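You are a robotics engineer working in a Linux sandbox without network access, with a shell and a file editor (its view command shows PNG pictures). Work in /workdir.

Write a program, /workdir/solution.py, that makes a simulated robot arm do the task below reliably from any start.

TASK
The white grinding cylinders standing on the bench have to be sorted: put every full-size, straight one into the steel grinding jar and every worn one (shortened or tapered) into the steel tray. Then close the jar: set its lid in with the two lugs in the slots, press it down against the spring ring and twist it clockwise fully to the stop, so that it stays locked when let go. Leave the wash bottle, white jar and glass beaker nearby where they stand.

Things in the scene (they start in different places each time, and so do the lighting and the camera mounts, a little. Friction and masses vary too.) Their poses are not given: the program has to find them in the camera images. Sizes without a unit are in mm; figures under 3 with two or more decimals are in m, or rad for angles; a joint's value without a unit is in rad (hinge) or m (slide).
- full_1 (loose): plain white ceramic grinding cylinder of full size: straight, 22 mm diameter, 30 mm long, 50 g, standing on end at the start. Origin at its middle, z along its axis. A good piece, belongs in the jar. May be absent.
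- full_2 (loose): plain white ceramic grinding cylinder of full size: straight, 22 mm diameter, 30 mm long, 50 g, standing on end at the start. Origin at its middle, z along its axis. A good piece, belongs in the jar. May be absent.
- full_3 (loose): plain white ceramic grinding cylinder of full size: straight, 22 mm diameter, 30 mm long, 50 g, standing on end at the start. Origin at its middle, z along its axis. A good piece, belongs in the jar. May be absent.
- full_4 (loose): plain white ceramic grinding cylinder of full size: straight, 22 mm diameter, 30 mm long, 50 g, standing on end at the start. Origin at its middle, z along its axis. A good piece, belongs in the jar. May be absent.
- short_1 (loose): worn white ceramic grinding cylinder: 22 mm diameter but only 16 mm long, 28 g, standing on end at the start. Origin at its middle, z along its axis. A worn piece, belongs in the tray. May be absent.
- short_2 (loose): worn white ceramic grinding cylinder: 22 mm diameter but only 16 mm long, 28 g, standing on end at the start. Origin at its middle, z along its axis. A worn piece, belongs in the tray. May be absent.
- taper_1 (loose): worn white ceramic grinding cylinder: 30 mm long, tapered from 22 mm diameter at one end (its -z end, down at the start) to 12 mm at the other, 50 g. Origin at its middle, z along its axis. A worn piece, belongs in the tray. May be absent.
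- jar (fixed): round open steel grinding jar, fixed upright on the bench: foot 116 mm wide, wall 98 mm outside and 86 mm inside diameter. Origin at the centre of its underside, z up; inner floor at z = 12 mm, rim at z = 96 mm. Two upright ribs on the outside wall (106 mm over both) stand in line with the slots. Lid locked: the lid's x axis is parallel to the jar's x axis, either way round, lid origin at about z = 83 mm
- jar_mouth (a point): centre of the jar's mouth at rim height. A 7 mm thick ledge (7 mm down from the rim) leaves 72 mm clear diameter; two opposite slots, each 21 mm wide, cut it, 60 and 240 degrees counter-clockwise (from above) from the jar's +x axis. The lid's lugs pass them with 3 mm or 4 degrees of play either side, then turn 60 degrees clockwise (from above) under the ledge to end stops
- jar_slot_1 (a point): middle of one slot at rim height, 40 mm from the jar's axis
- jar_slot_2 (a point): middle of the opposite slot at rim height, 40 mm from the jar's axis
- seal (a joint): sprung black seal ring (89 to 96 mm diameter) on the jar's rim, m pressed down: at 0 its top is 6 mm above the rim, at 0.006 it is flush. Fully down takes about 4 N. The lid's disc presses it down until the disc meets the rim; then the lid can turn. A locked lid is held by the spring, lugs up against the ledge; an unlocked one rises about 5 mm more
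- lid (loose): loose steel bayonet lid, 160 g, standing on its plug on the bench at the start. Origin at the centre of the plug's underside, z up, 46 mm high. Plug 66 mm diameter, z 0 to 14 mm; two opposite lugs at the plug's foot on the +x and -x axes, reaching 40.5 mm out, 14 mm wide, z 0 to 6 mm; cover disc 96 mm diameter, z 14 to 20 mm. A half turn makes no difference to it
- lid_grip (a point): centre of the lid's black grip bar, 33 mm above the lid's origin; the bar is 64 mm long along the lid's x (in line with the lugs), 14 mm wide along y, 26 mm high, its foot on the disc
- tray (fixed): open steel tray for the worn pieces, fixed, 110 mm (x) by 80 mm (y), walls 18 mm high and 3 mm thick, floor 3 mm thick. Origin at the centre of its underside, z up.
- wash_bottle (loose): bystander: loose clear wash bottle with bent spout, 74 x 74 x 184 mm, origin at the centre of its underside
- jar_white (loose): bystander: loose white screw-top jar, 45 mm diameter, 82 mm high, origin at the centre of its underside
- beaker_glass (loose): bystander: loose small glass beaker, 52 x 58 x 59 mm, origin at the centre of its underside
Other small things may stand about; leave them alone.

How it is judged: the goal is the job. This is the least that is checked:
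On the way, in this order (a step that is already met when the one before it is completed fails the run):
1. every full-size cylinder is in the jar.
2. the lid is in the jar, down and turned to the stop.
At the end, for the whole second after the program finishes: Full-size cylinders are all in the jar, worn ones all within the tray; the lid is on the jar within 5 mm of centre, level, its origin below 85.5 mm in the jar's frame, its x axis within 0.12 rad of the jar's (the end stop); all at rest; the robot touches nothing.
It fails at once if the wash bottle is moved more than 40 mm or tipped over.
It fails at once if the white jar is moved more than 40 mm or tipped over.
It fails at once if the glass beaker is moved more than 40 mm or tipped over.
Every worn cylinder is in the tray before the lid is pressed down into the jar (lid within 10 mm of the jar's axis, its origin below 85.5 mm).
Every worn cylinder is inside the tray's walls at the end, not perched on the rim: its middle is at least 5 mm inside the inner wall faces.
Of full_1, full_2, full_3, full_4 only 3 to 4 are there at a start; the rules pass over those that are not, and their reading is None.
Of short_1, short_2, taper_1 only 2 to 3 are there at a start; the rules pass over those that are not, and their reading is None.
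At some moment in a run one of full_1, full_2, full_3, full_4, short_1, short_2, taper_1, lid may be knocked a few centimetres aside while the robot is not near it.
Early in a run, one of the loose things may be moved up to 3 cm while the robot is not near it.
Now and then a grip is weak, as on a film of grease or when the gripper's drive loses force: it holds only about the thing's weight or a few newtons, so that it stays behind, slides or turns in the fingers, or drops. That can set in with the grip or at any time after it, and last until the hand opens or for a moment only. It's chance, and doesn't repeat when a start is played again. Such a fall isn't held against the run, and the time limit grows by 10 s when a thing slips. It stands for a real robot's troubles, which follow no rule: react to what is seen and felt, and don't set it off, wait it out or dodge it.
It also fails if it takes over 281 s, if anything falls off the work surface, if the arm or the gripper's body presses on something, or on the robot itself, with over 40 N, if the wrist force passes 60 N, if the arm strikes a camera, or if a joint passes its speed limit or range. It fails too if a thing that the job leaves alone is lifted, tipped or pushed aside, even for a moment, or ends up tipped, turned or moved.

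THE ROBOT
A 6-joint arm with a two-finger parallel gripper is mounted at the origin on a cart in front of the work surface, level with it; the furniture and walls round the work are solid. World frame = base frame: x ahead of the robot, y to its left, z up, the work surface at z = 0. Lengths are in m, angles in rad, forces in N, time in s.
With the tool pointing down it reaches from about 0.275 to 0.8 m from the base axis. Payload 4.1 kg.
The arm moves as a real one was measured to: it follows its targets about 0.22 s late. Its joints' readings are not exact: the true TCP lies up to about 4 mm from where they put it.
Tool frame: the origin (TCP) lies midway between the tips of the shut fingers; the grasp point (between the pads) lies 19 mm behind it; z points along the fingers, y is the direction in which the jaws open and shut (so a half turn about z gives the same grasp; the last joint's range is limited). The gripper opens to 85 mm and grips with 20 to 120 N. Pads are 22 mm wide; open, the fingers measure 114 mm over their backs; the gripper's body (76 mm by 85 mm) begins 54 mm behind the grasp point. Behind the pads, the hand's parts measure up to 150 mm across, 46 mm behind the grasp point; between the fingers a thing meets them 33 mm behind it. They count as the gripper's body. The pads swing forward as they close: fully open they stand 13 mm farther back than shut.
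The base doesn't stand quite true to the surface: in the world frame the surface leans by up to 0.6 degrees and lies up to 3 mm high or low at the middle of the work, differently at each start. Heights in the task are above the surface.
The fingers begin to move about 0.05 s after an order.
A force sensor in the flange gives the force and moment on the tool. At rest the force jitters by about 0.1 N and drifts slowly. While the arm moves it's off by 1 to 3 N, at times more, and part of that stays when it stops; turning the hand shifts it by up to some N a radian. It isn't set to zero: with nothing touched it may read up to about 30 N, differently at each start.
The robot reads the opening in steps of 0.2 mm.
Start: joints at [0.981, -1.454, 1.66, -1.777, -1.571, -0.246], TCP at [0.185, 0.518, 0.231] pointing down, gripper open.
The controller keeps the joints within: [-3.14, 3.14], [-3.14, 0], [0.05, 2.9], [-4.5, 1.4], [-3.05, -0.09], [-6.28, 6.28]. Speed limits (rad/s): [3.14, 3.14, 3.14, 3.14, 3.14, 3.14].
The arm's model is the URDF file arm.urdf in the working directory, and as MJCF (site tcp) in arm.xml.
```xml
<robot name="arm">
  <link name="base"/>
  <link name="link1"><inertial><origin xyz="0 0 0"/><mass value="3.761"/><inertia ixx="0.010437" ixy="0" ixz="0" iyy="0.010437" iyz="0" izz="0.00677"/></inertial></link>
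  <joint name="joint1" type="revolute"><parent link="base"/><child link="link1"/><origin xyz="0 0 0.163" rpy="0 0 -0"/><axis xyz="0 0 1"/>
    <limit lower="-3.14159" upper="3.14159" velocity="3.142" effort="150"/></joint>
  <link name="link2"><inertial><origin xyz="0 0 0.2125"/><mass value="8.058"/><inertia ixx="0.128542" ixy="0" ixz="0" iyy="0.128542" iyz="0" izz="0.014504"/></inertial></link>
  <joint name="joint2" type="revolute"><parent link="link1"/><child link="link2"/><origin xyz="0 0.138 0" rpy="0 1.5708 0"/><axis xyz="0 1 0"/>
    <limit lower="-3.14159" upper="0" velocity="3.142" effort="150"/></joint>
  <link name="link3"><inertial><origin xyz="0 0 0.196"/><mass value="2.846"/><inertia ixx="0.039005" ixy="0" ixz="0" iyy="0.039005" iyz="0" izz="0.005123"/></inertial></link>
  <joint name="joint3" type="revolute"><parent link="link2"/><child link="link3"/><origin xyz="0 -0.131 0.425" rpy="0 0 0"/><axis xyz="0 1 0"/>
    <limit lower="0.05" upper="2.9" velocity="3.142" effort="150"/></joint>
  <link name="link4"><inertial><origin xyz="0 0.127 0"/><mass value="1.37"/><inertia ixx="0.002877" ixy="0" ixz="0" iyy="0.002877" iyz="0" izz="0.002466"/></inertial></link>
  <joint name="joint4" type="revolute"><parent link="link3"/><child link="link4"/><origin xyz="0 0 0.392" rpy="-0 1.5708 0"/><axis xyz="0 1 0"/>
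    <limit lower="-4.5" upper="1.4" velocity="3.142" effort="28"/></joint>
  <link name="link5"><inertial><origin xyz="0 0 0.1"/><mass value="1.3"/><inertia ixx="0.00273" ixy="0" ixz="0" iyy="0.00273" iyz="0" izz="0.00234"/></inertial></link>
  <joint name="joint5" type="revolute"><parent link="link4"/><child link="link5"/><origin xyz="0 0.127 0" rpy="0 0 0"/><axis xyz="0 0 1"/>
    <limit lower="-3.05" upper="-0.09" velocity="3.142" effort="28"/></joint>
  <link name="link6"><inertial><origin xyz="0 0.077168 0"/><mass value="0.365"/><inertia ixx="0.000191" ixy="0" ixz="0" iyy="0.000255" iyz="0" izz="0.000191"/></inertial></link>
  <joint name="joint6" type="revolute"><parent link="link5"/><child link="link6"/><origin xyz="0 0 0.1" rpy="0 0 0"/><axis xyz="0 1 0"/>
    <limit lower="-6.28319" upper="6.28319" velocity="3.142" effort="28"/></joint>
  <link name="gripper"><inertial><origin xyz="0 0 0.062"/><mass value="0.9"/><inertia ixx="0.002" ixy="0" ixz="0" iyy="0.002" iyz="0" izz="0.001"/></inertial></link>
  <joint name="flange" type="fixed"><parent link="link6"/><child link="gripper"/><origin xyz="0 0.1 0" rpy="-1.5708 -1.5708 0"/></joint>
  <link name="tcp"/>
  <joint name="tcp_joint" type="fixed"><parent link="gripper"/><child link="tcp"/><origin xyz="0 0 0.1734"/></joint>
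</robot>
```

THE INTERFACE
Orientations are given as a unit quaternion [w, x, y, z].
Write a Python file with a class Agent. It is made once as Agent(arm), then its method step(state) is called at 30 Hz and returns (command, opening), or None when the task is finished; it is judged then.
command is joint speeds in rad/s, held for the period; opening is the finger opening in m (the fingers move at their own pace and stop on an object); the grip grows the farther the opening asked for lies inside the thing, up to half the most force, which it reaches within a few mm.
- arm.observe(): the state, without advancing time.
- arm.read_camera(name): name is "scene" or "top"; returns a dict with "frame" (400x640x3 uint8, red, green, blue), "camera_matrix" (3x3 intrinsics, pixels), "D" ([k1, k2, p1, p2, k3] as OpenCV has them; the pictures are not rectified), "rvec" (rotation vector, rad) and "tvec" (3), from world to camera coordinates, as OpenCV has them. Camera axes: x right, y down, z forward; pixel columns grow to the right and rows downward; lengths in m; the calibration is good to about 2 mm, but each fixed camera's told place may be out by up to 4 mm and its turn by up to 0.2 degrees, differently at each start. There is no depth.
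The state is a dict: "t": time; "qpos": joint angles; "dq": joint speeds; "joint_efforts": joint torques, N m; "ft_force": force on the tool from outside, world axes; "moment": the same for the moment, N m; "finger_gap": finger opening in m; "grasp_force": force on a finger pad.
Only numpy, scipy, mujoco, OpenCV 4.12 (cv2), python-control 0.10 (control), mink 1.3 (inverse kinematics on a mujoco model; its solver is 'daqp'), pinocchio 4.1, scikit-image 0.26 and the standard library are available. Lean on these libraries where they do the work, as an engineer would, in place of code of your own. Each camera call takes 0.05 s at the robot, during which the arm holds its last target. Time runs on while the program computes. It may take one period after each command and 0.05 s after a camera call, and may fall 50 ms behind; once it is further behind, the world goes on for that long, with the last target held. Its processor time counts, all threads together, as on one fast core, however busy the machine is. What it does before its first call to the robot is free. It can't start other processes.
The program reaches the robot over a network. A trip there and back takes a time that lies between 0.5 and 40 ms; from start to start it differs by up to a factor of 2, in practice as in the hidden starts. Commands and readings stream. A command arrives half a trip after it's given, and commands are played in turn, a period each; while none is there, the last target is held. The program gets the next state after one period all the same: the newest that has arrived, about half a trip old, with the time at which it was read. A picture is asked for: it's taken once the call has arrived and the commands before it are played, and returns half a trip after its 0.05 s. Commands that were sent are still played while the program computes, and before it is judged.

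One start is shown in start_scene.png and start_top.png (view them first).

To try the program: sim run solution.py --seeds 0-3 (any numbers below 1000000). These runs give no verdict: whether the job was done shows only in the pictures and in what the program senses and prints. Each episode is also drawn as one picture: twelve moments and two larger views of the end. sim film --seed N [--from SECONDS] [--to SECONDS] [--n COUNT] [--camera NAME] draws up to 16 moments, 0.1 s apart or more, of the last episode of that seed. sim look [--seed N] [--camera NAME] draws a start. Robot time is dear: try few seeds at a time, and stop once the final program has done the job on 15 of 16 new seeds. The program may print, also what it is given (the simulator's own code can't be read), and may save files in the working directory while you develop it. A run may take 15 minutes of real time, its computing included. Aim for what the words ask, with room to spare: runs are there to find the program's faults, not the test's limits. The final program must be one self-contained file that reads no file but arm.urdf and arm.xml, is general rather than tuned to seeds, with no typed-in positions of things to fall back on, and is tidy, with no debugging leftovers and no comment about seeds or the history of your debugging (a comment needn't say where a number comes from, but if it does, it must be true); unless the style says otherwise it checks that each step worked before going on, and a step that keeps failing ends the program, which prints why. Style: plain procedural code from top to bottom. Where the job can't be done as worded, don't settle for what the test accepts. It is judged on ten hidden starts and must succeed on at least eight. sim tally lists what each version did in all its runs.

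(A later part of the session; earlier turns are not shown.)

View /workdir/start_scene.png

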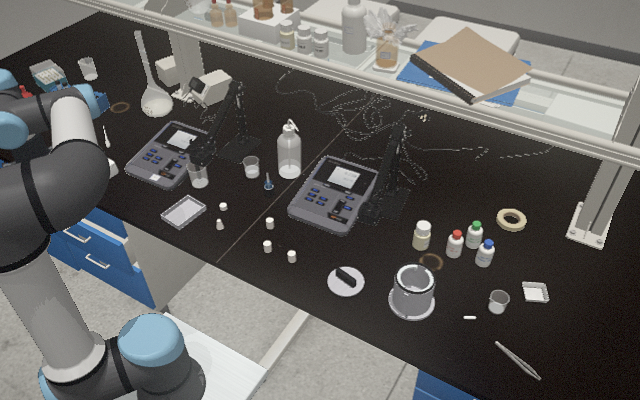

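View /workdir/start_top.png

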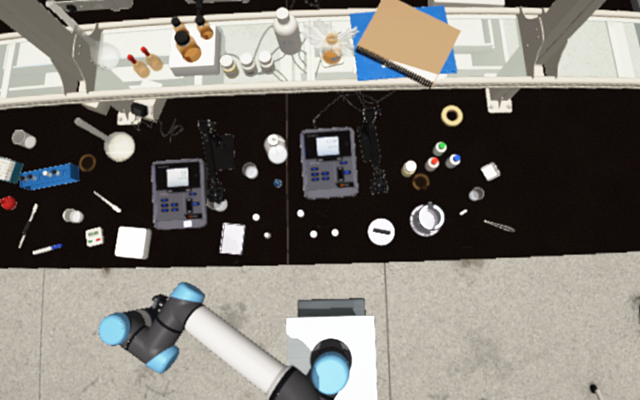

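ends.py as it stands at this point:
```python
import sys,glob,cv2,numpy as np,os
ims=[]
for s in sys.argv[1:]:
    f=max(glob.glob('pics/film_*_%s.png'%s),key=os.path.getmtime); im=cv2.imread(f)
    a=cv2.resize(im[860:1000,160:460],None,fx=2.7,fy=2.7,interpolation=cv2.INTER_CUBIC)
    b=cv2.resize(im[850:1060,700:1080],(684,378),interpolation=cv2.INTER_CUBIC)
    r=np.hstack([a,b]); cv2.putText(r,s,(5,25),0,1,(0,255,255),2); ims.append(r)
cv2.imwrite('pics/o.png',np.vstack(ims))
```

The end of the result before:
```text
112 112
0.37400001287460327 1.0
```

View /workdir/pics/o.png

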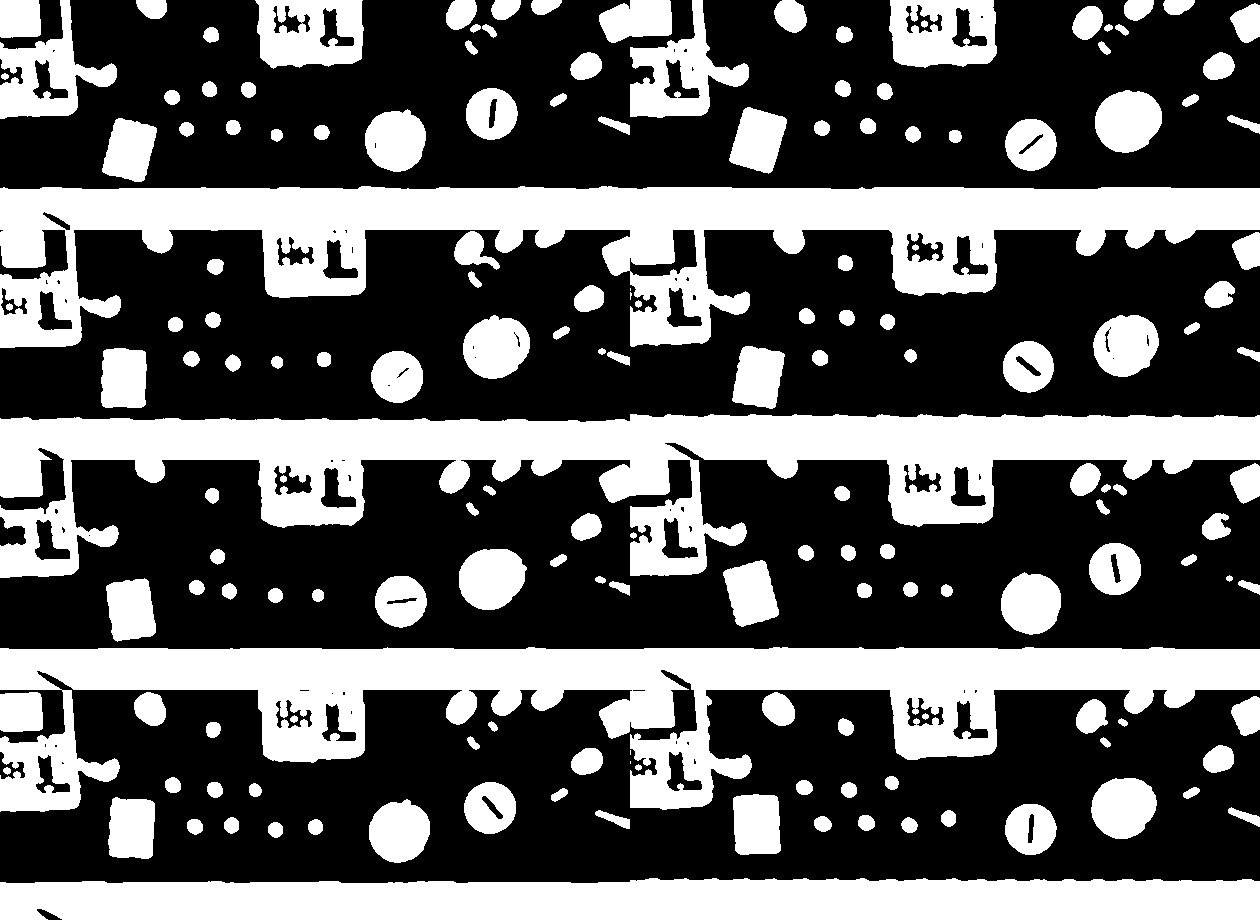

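```bash
cd /workdir; md5sum solution.py; for r in 500-503 504-507; do sim run solution.py --seeds $r | grep -v drawn; done; python3 ends.py 500 501 502 503; cp pics/o.png pics/e1.png; python3 ends.py 504 505 506 507
```

View /workdir/pics/e1.png

View /workdir/pics/o.png

```text
db467fe3c42a2ff6c9ad9967dc5c3184  solution.py
seed 500: ran (169.22 s, 2.48 s of it while the program computed)
  peaks (forces smoothed over 0.04 s; joint_speed as a share of its limit): {'wrist_N': 12.42, 'joint_speed': 0.63}
  printed:
    0 s: found {'full': 3, 'short': 2, 'taper': 1}
    70 s: something has moved since the last look
    131 s: bench clear: placed {'short': 2, 'taper': 1, 'full': 3}, fell into their container {}
    168 s: lid locked: stop felt, seen 0.6 mm off centre and 0.03 rad off the jar's x axis
seed 501: ran (203.87 s, 1.32 s of it while the program computed)
  peaks (forces smoothed over 0.04 s; joint_speed as a share of its limit): {'wrist_N': 11.84, 'joint_speed': 0.63}
  printed:
    0 s: found {'taper': 1, 'full': 4, 'short': 2}
    86 s: bad grip (21.9 mm, 3 N)
    139 s: bench clear: placed {'taper': 1, 'short': 2, 'full': 4}, fell into their container {}
    202 s: lid locked: stop felt, seen 0.5 mm off centre and 0.02 rad off the jar's x axis
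seed 502: ran (181.73 s, 1.56 s of it while the program computed)
  peaks (forces smoothed over 0.04 s; joint_speed as a share of its limit): {'wrist_N': 12.61, 'joint_speed': 0.58}
  printed:
    0 s: found {'short': 2, 'taper': 1, 'full': 4}
    120 s: something has moved since the last look
    143 s: bench clear: placed {'taper': 1, 'short': 2, 'full': 4}, fell into their container {}
    180 s: lid locked: stop felt, seen 0.2 mm off centre and 0.01 rad off the jar's x axis
seed 503: ran (189.58 s, 5.88 s of it while the program computed)
  peaks (forces smoothed over 0.04 s; joint_speed as a share of its limit): {'wrist_N': 13.12, 'joint_speed': 0.58}
  printed:
    0 s: found {'full': 4, 'short': 2, 'taper': 1}
    58 s: something has moved since the last look
    149 s: bench clear: placed {'short': 2, 'taper': 1, 'full': 4}, fell into their container {}
    187 s: lid locked: stop felt, seen 0.9 mm off centre and 0.00 rad off the jar's x axis
4 run
seed 504: ran (169.99 s, 5.46 s of it while the program computed)
  peaks (forces smoothed over 0.04 s; joint_speed as a share of its limit): {'wrist_N': 11.39, 'joint_speed': 0.58}
  printed:
    0 s: found {'short': 1, 'full': 4, 'taper': 1}
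    67 s: something has moved since the last look
    130 s: bench clear: placed {'taper': 1, 'short': 1, 'full': 4}, fell into their container {}
    168 s: lid locked: stop felt, seen 1.8 mm off centre and 0.03 rad off the jar's x axis
seed 505: ran (163.02 s, 1.18 s of it while the program computed)
  peaks (forces smoothed over 0.04 s; joint_speed as a share of its limit): {'wrist_N': 14.66, 'joint_speed': 0.58}
  printed:
    0 s: found {'short': 2, 'taper': 1, 'full': 3}
    125 s: bench clear: placed {'short': 2, 'taper': 1, 'full': 3}, fell into their container {}
    161 s: lid locked: stop felt, seen 0.1 mm off centre and 0.02 rad off the jar's x axis
seed 506: ran (152.46 s, 0.92 s of it while the program computed)
  peaks (forces smoothed over 0.04 s; joint_speed as a share of its limit): {'wrist_N': 14.15, 'joint_speed': 0.63}
  printed:
    0 s: found {'full': 3, 'taper': 1, 'short': 2}
    115 s: bench clear: placed {'taper': 1, 'short': 2, 'full': 3}, fell into their container {}
    151 s: lid locked: stop felt, seen 1.4 mm off centre and 0.01 rad off the jar's x axis
seed 507: ran (168.89 s, 2.38 s of it while the program computed)
  peaks (forces smoothed over 0.04 s; joint_speed as a share of its limit): {'wrist_N': 12.28, 'joint_speed': 0.63}
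  printed:
    0 s: found {'full': 4, 'taper': 1, 'short': 2}
    43 s: something has moved since the last look
    130 s: bench clear: placed {'short': 2, 'taper': 1, 'full': 4}, fell into their container {}
    167 s: lid locked: stop felt, seen 0.3 mm off centre and 0.04 rad off the jar's x axis
4 run
```

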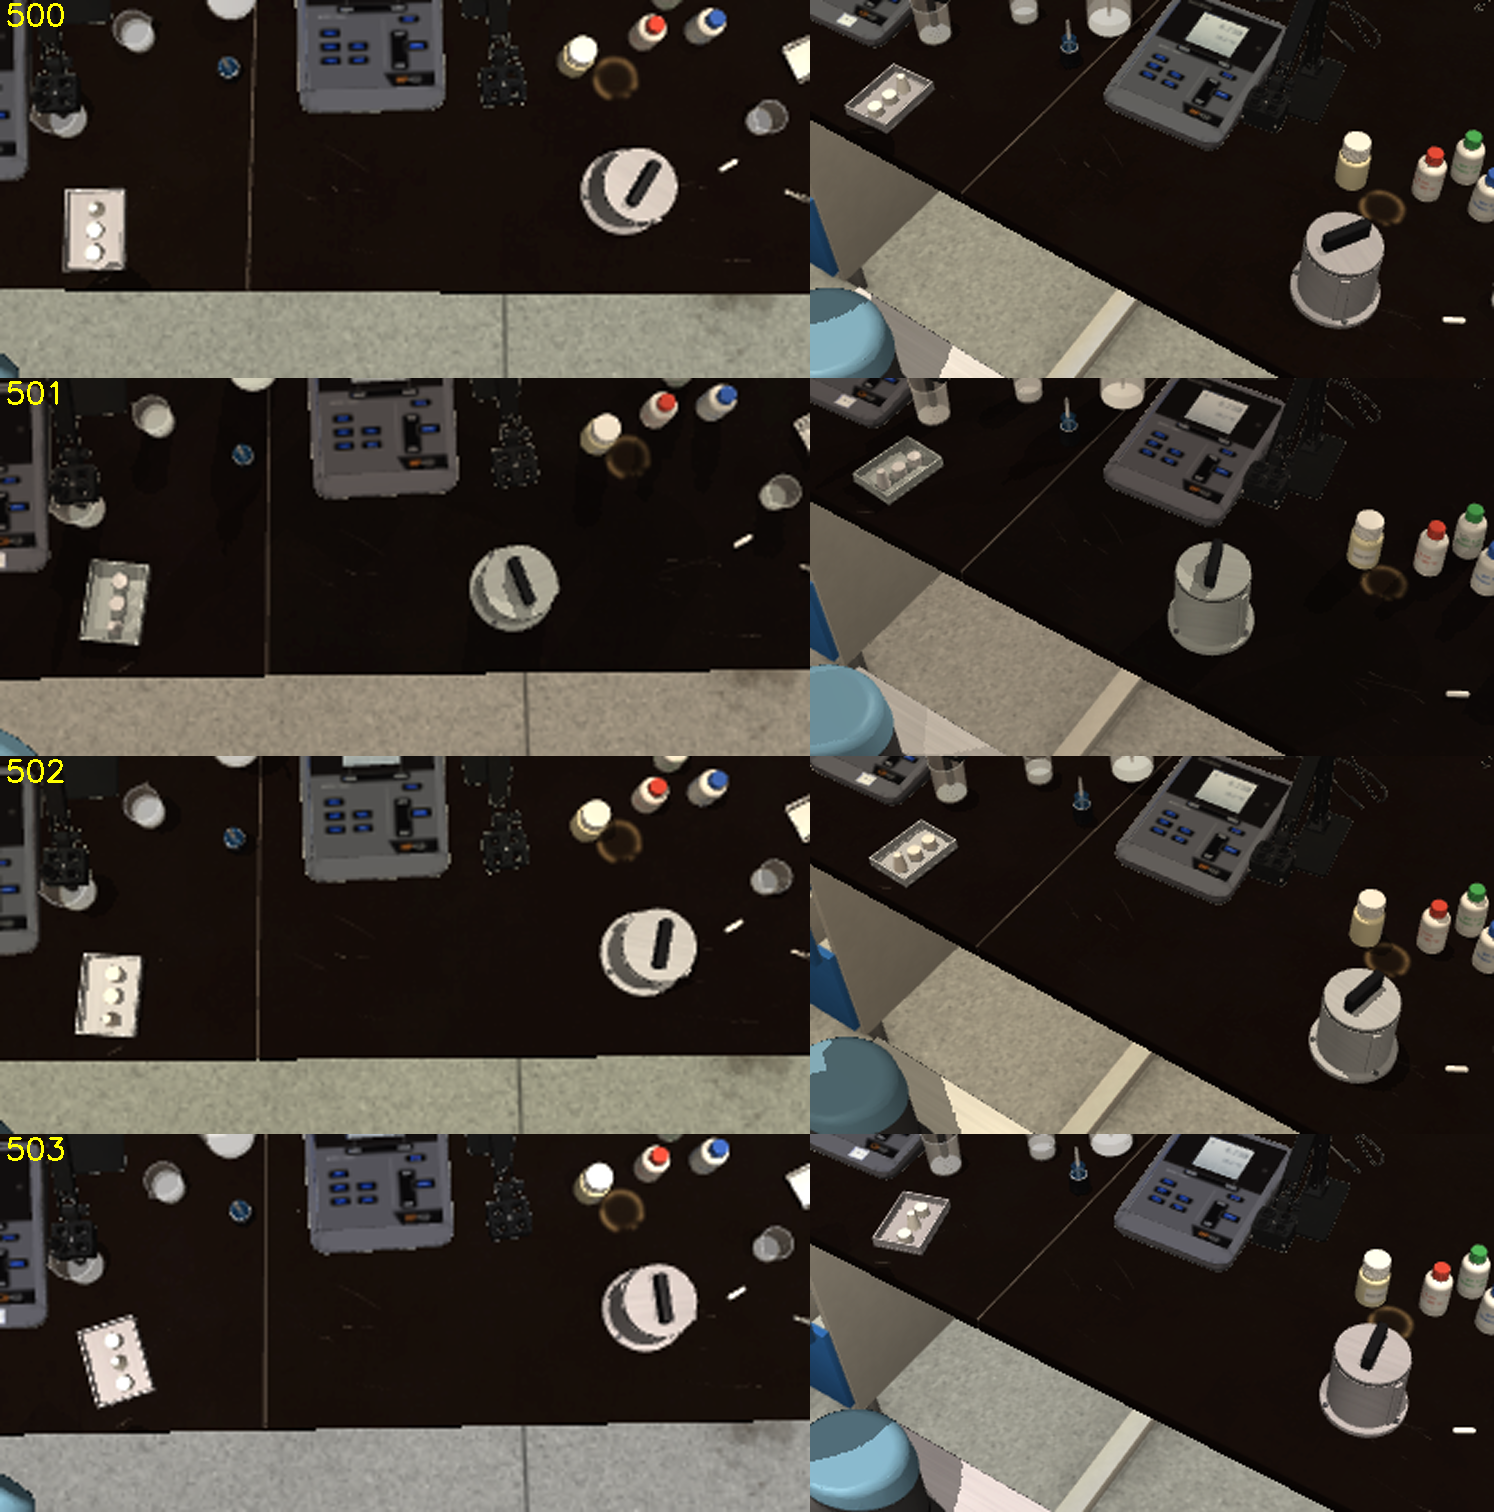

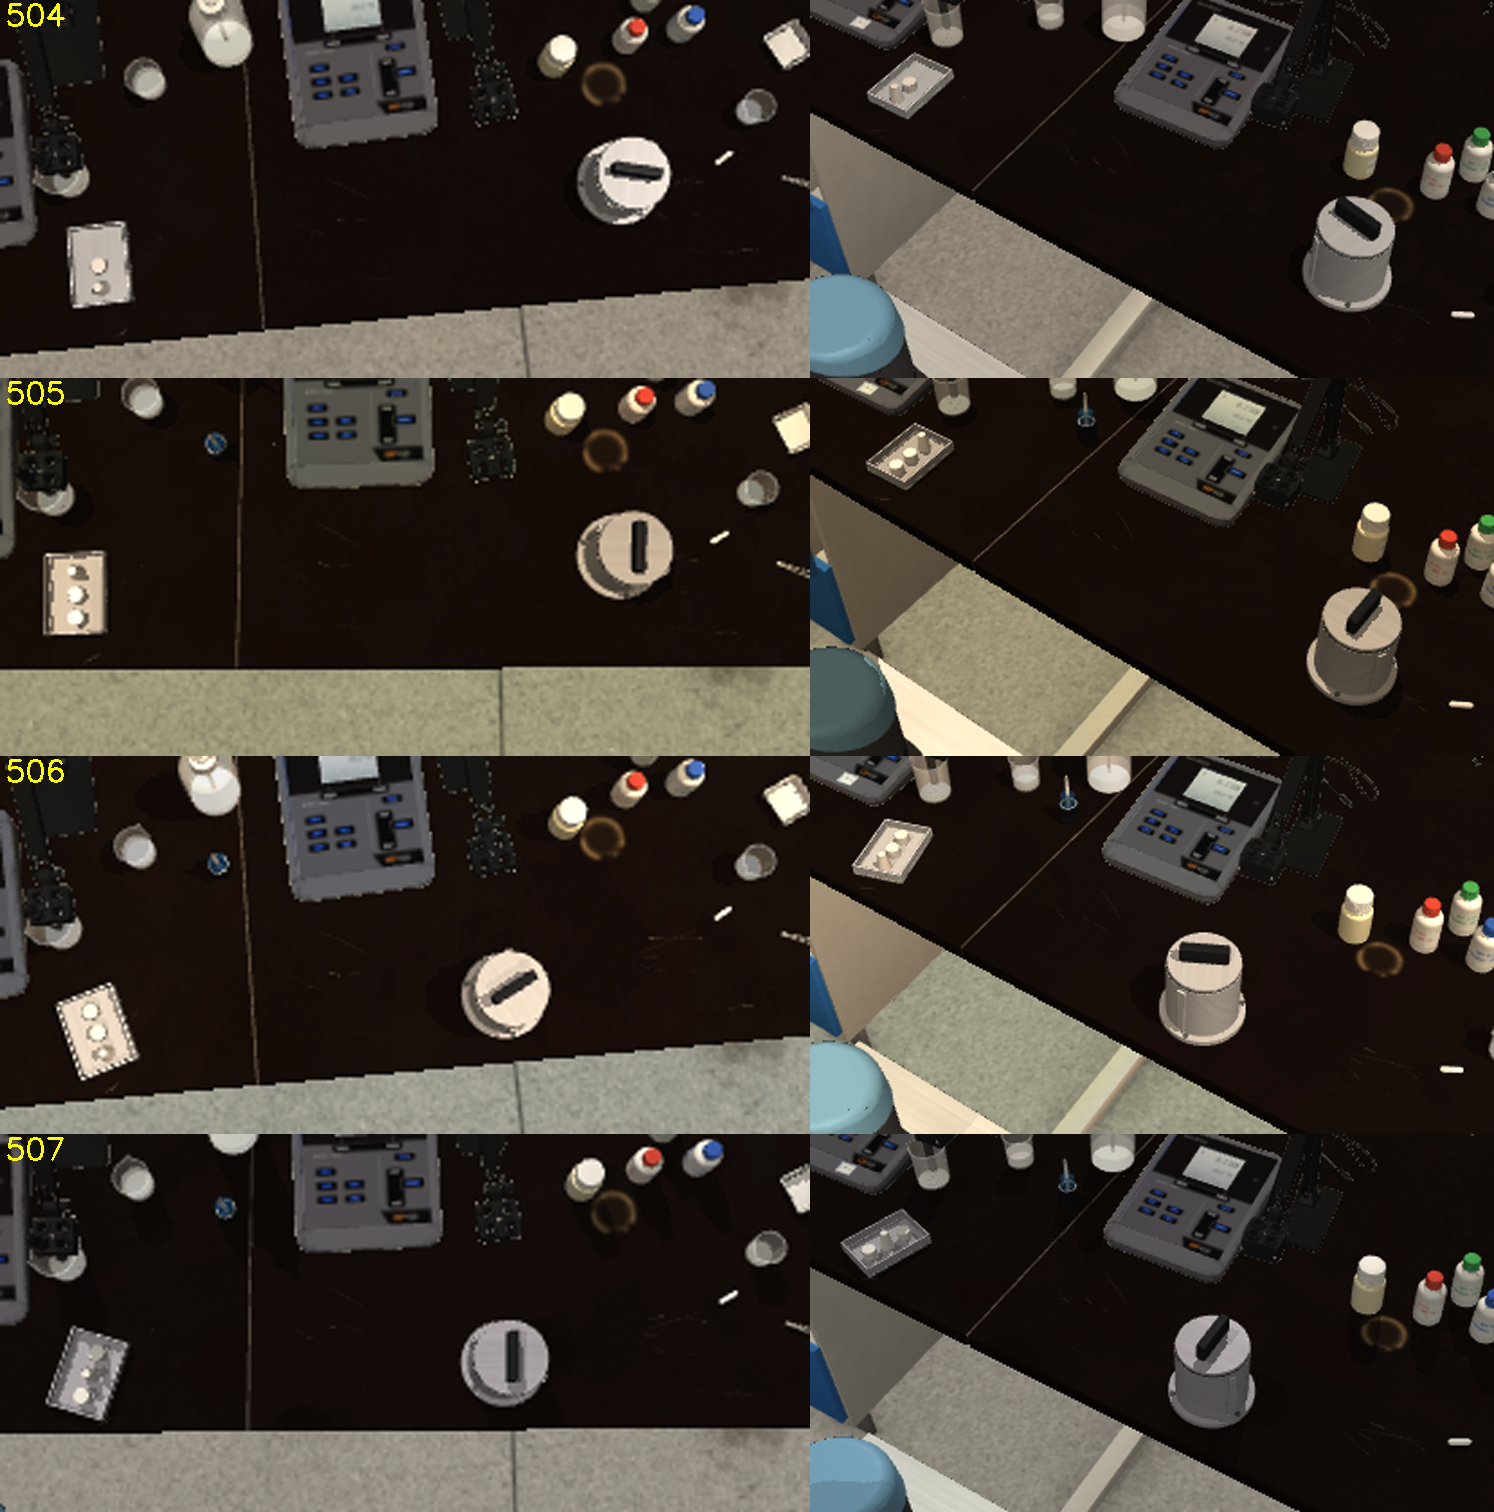

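```bash
cd /workdir; md5sum solution.py; sim film --seed 501 --from 138 --to 172 --n 8; for r in 508-511 512-515; do sim run solution.py --seeds $r | grep -v drawn; done; python3 ends.py 508 509 510 511; cp pics/o.png pics/e1.png; python3 ends.py 512 513 514 515; ls -t pics/part*501*
```

```text
db467fe3c42a2ff6c9ad9967dc5c3184  solution.py
picture: /workdir/pics/part_2_501.png
seed 508: ran (201.8 s, 2.45 s of it while the program computed)
  peaks (forces smoothed over 0.04 s; joint_speed as a share of its limit): {'wrist_N': 11.76, 'joint_speed': 0.58}
  printed:
    0 s: found {'full': 4, 'taper': 1, 'short': 2}
    29 s: something has moved since the last look
    113 s: bad grip (21.7 mm, 5 N)
    164 s: bench clear: placed {'short': 2, 'taper': 1, 'full': 4}, fell into their container {}
    200 s: lid locked: stop felt, seen 2.0 mm off centre and 0.06 rad off the jar's x axis
seed 509: ran (189.54 s, 2.56 s of it while the program computed)
  peaks (forces smoothed over 0.04 s; joint_speed as a share of its limit): {'wrist_N': 12.22, 'joint_speed': 0.58}
  printed:
    0 s: found {'full': 3, 'taper': 1, 'short': 2}
    28 s: something has moved since the last look
    139 s: bench clear: placed {'taper': 1, 'short': 2, 'full': 3}, fell into their container {}
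    146 s: bad grip (63.8 mm, 7 N)
    188 s: lid locked: stop felt, seen 1.7 mm off centre and 0.05 rad off the jar's x axis
seed 510: ran (201.73 s, 2.98 s of it while the program computed)
  peaks (forces smoothed over 0.04 s; joint_speed as a share of its limit): {'wrist_N': 14.05, 'joint_speed': 0.58}
  printed:
    0 s: found {'full': 3, 'taper': 1, 'short': 2}
    85 s: bad grip (21.9 mm, 2 N)
    105 s: bad grip (21.9 mm, 3 N)
    137 s: bench clear: placed {'taper': 1, 'short': 2, 'full': 3}, fell into their container {}
    200 s: lid locked: stop felt, seen 1.2 mm off centre and 0.01 rad off the jar's x axis
seed 511: ran (187.18 s, 2.32 s of it while the program computed)
  peaks (forces smoothed over 0.04 s; joint_speed as a share of its limit): {'wrist_N': 12.04, 'joint_speed': 0.62}
  printed:
    0 s: found {'full': 4, 'short': 2, 'taper': 1}
    57 s: bad grip (21.7 mm, 2 N)
    68 s: bad grip (21.9 mm, 1 N)
    149 s: bench clear: placed {'short': 2, 'taper': 1, 'full': 4}, fell into their container {}
    186 s: lid locked: stop felt, seen 0.6 mm off centre and 0.01 rad off the jar's x axis
4 run
seed 512: ran (177.37 s, 2.08 s of it while the program computed)
  peaks (forces smoothed over 0.04 s; joint_speed as a share of its limit): {'wrist_N': 13.64, 'joint_speed': 0.63}
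  printed:
    0 s: found {'full': 4, 'short': 2}
    98 s: something has moved since the last look
    105 s: bad grip (21.7 mm, 5 N)
    125 s: bench clear: placed {'short': 2, 'full': 4}, fell into their container {}
    133 s: bad grip (63.8 mm, 4 N)
    176 s: lid locked: stop felt, seen 1.6 mm off centre and 0.04 rad off the jar's x axis
seed 513: ran (172.52 s, 5.36 s of it while the program computed)
  peaks (forces smoothed over 0.04 s; joint_speed as a share of its limit): {'wrist_N': 13.58, 'joint_speed': 0.63}
  printed:
    0 s: found {'full': 3, 'short': 2, 'taper': 1}
    71 s: something has moved since the last look
    131 s: bench clear: placed {'taper': 1, 'short': 2, 'full': 3}, fell into their container {}
    170 s: lid locked: stop felt, seen 1.1 mm off centre and 0.06 rad off the jar's x axis
seed 514: ran (171.32 s, 1.77 s of it while the program computed)
  peaks (forces smoothed over 0.04 s; joint_speed as a share of its limit): {'wrist_N': 13.95, 'joint_speed': 0.63}
  printed:
    0 s: found {'full': 4, 'short': 2, 'taper': 1}
    69 s: something has moved since the last look
    133 s: bench clear: placed {'short': 2, 'taper': 1, 'full': 4}, fell into their container {}
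    170 s: lid locked: stop felt, seen 0.9 mm off centre and 0.02 rad off the jar's x axis
seed 515: ran (171.65 s, 3.16 s of it while the program computed)
  peaks (forces smoothed over 0.04 s; joint_speed as a share of its limit): {'wrist_N': 11.07, 'joint_speed': 0.63}
  printed:
    0 s: found {'short': 2, 'full': 3, 'taper': 1}
    43 s: something has moved since the last look
    132 s: bench clear: placed {'short': 2, 'taper': 1, 'full': 3}, fell into their container {}
    170 s: lid locked: stop felt, seen 0.5 mm off centre and 0.03 rad off the jar's x axis
4 run
pics/part_2_501.png
```

View /workdir/pics/e1.png

View /workdir/pics/o.png

View /workdir/pics/part_2_501.png

```bash
cd /workdir; sim film --seed 510 --from 136 --to 170 --n 8; cp $(ls -t pics/part*510* | head -1) pics/p510.png; sim tally | cut -c1-220; grep -n -i "seed\|debug\|print(" solution.py; md5sum solution.py
```

View /workdir/pics/p510.png

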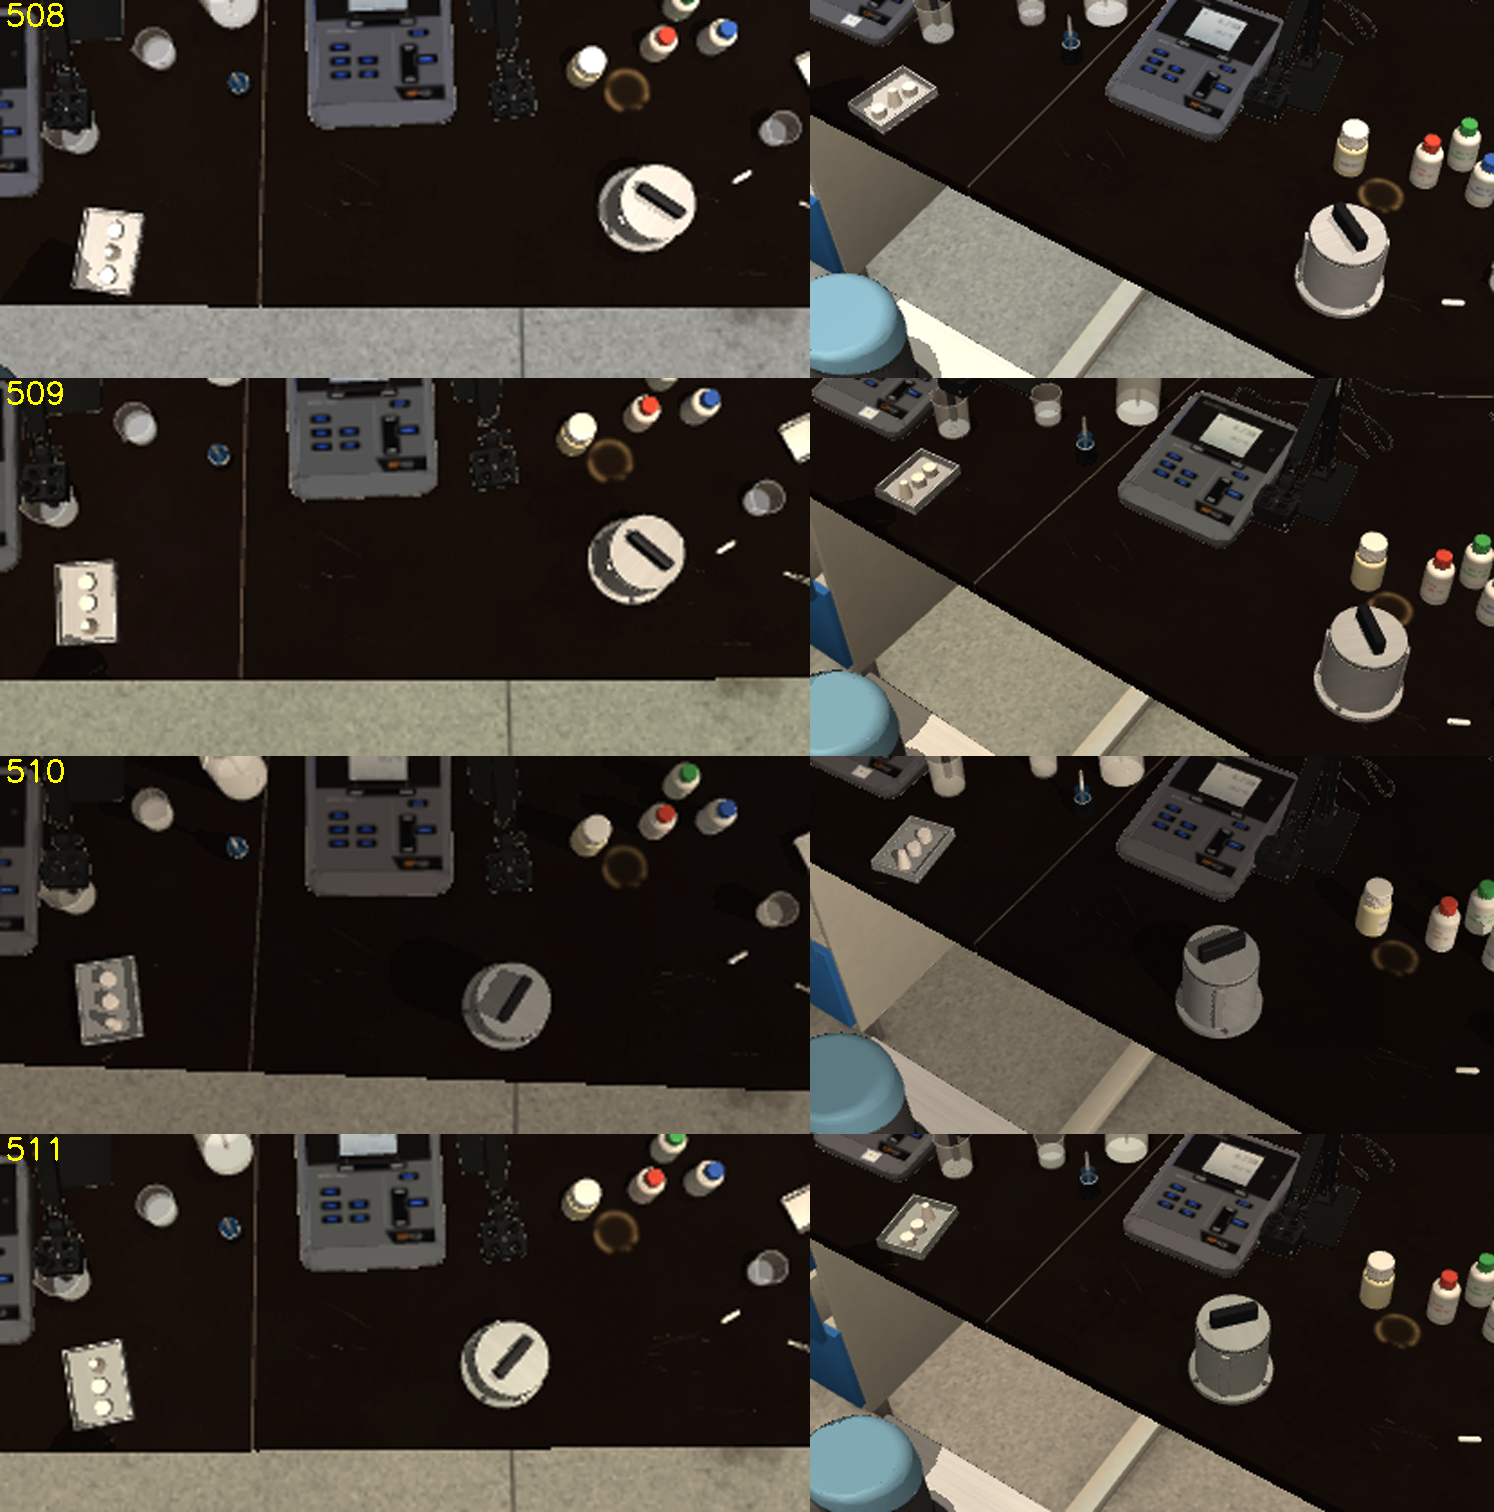

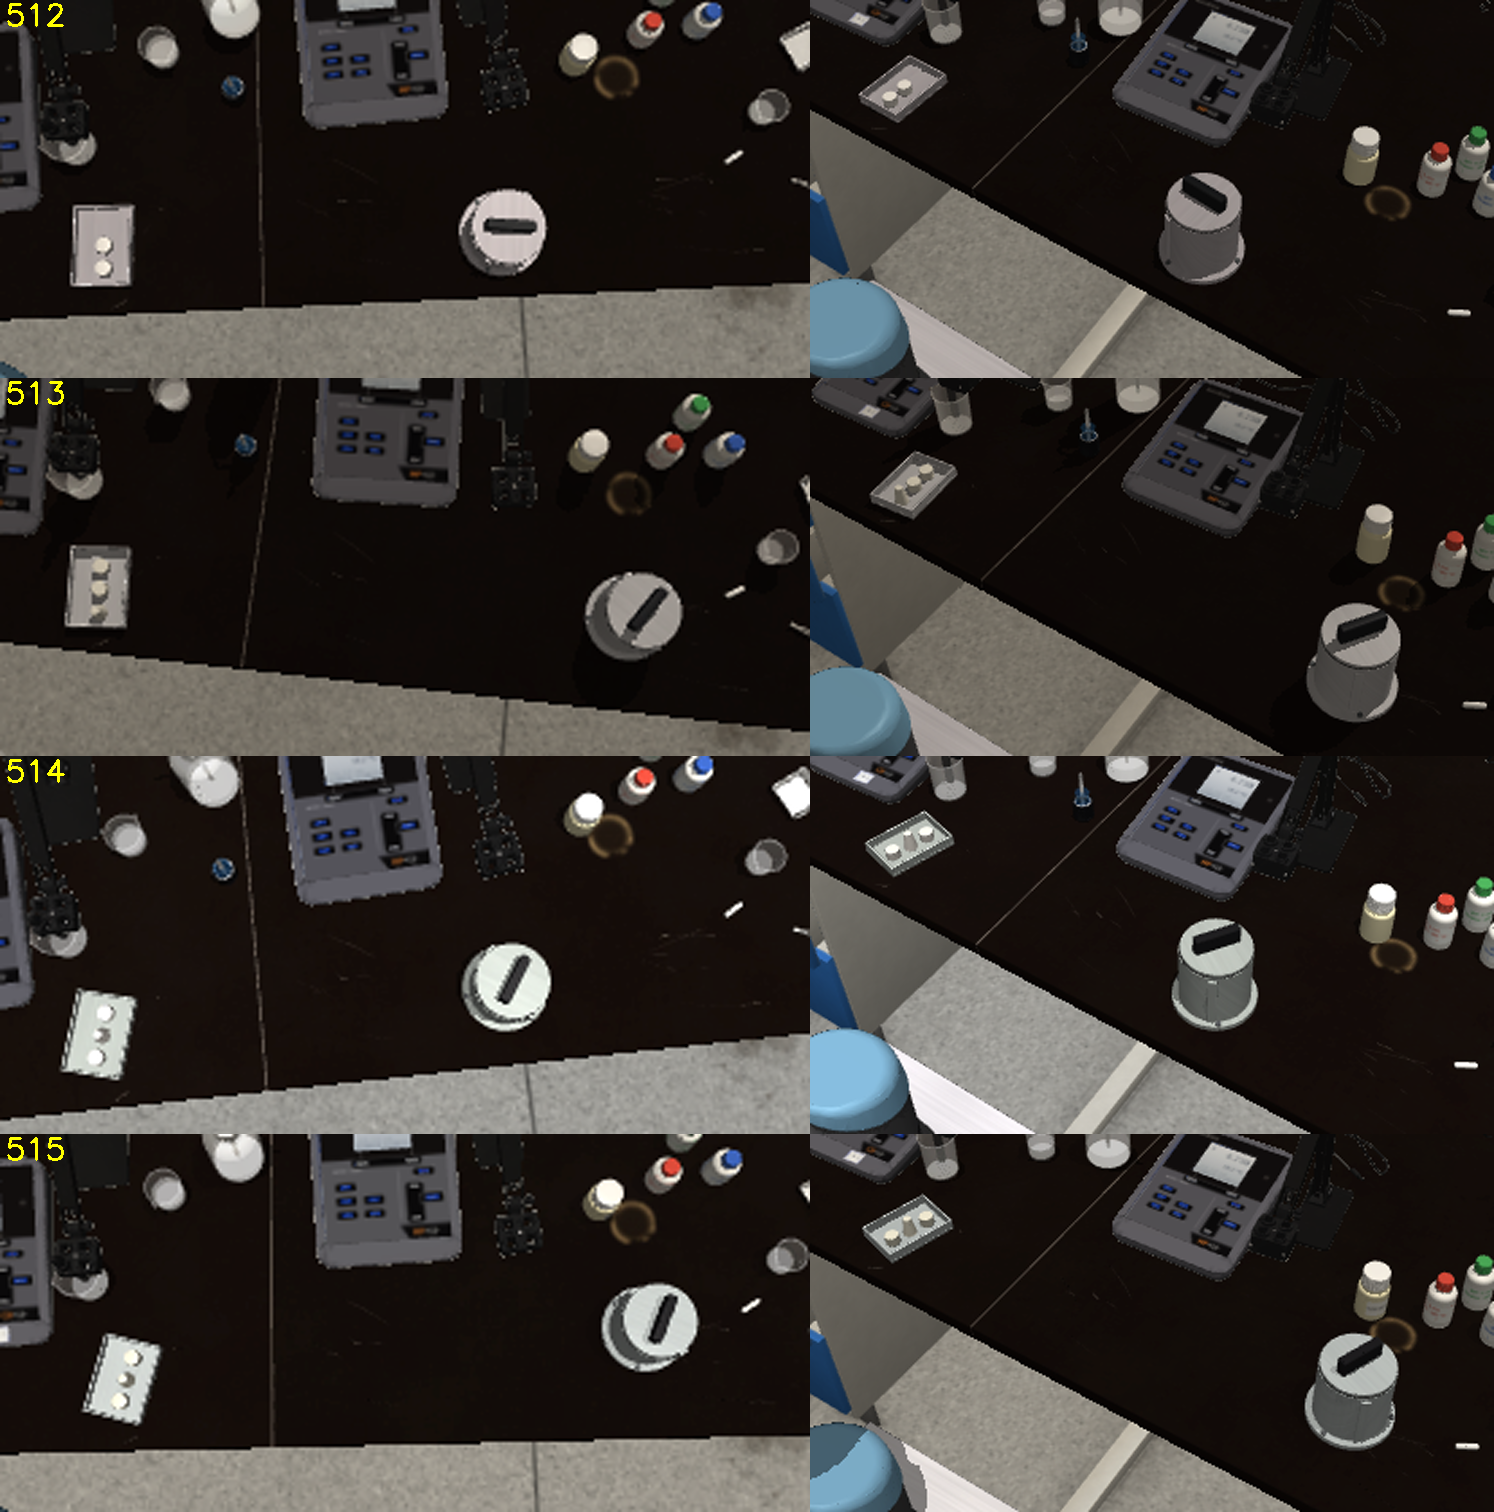

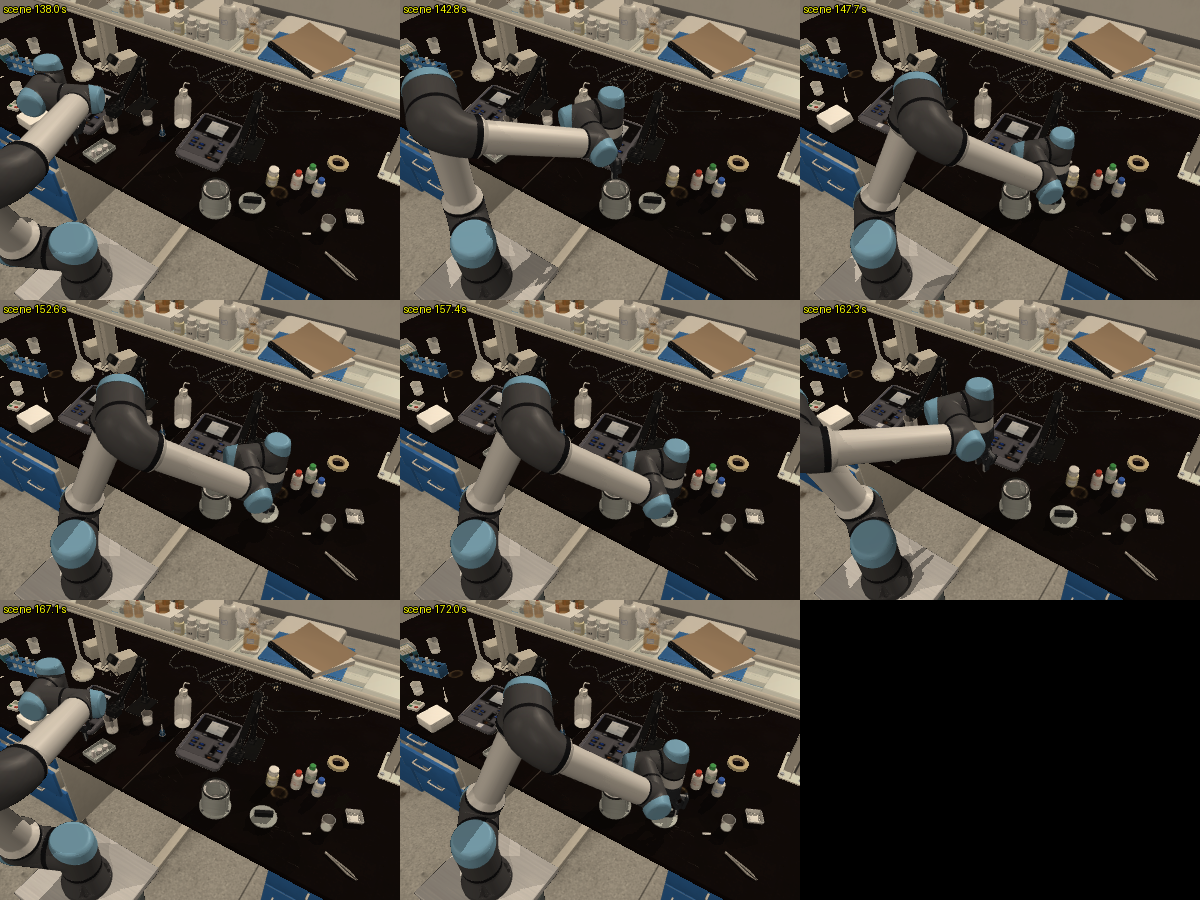

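```text
picture: /workdir/pics/part_3_510.png
version 1, grab.py: 2 runs, on seeds 0-1; peak wrist force 0 N, highest fall 0 mm, largest shift of a thing to be left alone 2 mm
version 2, grab.py: 110 runs, on seeds 2-13,109,200-247,307,400-447; peak wrist force 0 N, highest fall 0 mm, largest shift of a thing to be left alone 10 mm
version 3, exp.py: 1 runs, on seeds 0; peak wrist force 42 N, highest fall 0 mm, largest shift of a thing to be left alone 3 mm
version 4, dev.py: 1 runs, on seeds 0; peak wrist force 13 N, highest fall 0 mm, largest shift of a thing to be left alone 3 mm
version 5, dev.py: 5 runs, on seeds 0-4; peak wrist force 60 N, highest fall 50 mm, largest shift of a thing to be left alone 9 mm
version 6, dev2.py: 2 runs, on seeds 7-8; peak wrist force 14 N, highest fall 74 mm, largest shift of a thing to be left alone 7 mm
version 7, dev1.py: 2 runs, on seeds 5-6; peak wrist force 18 N, highest fall 111 mm, largest shift of a thing to be left alone 7 mm
version 8, dev3.py: 2 runs, on seeds 9-10; peak wrist force 13 N, highest fall 15 mm, largest shift of a thing to be left alone 4 mm
version 9, solution.py: 12 runs, on seeds 100-111; peak wrist force 15 N, highest fall 50 mm, largest shift of a thing to be left alone 9 mm
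version 10, solution.py: 8 runs, on seeds 300-307; peak wrist force 15 N, highest fall 50 mm, largest shift of a thing to be left alone 9 mm
version 11, solution.py as it stands: 16 runs, on seeds 500-515; peak wrist force 15 N, highest fall 50 mm, largest shift of a thing to be left alone 10 mm
64:    print(f"{bot.state['t']:.0f} s: {message}")
db467fe3c42a2ff6c9ad9967dc5c3184  solution.py
```

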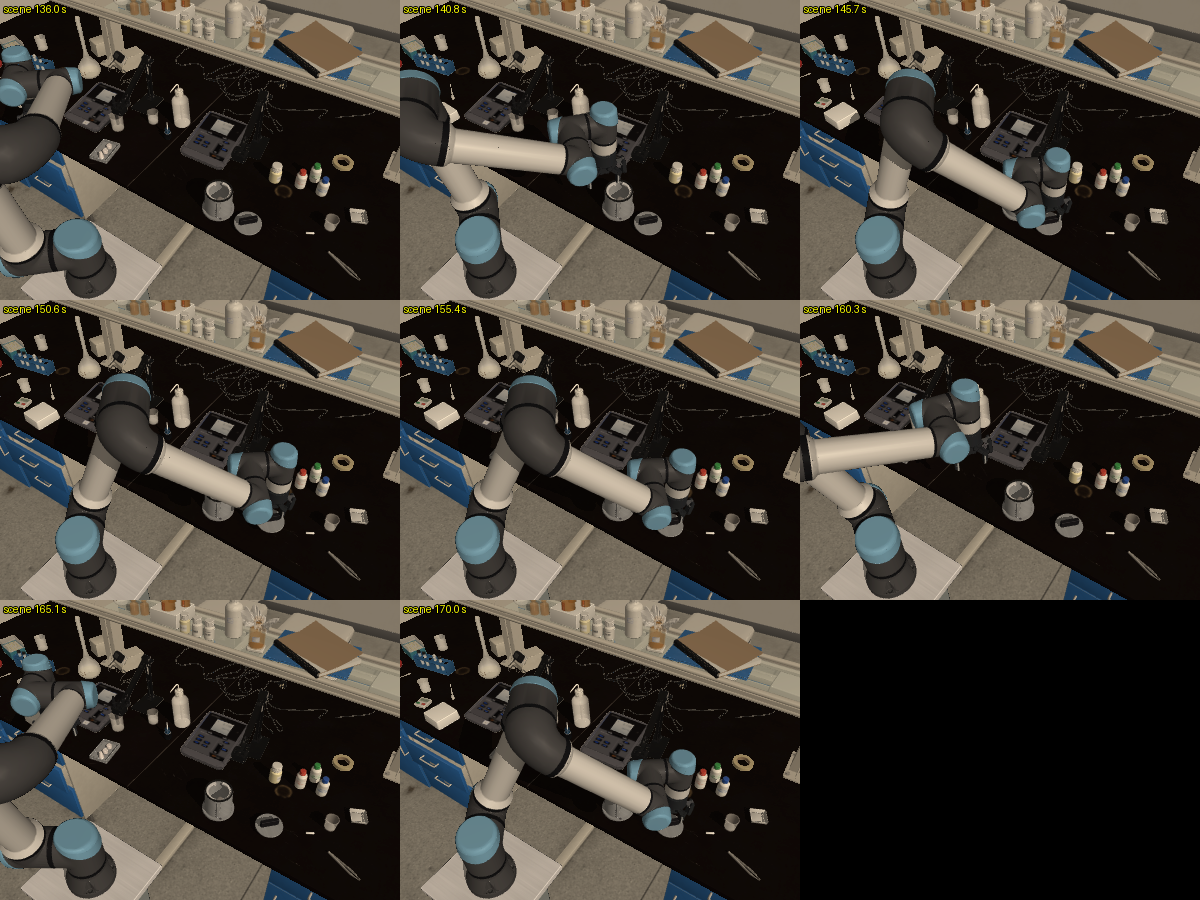

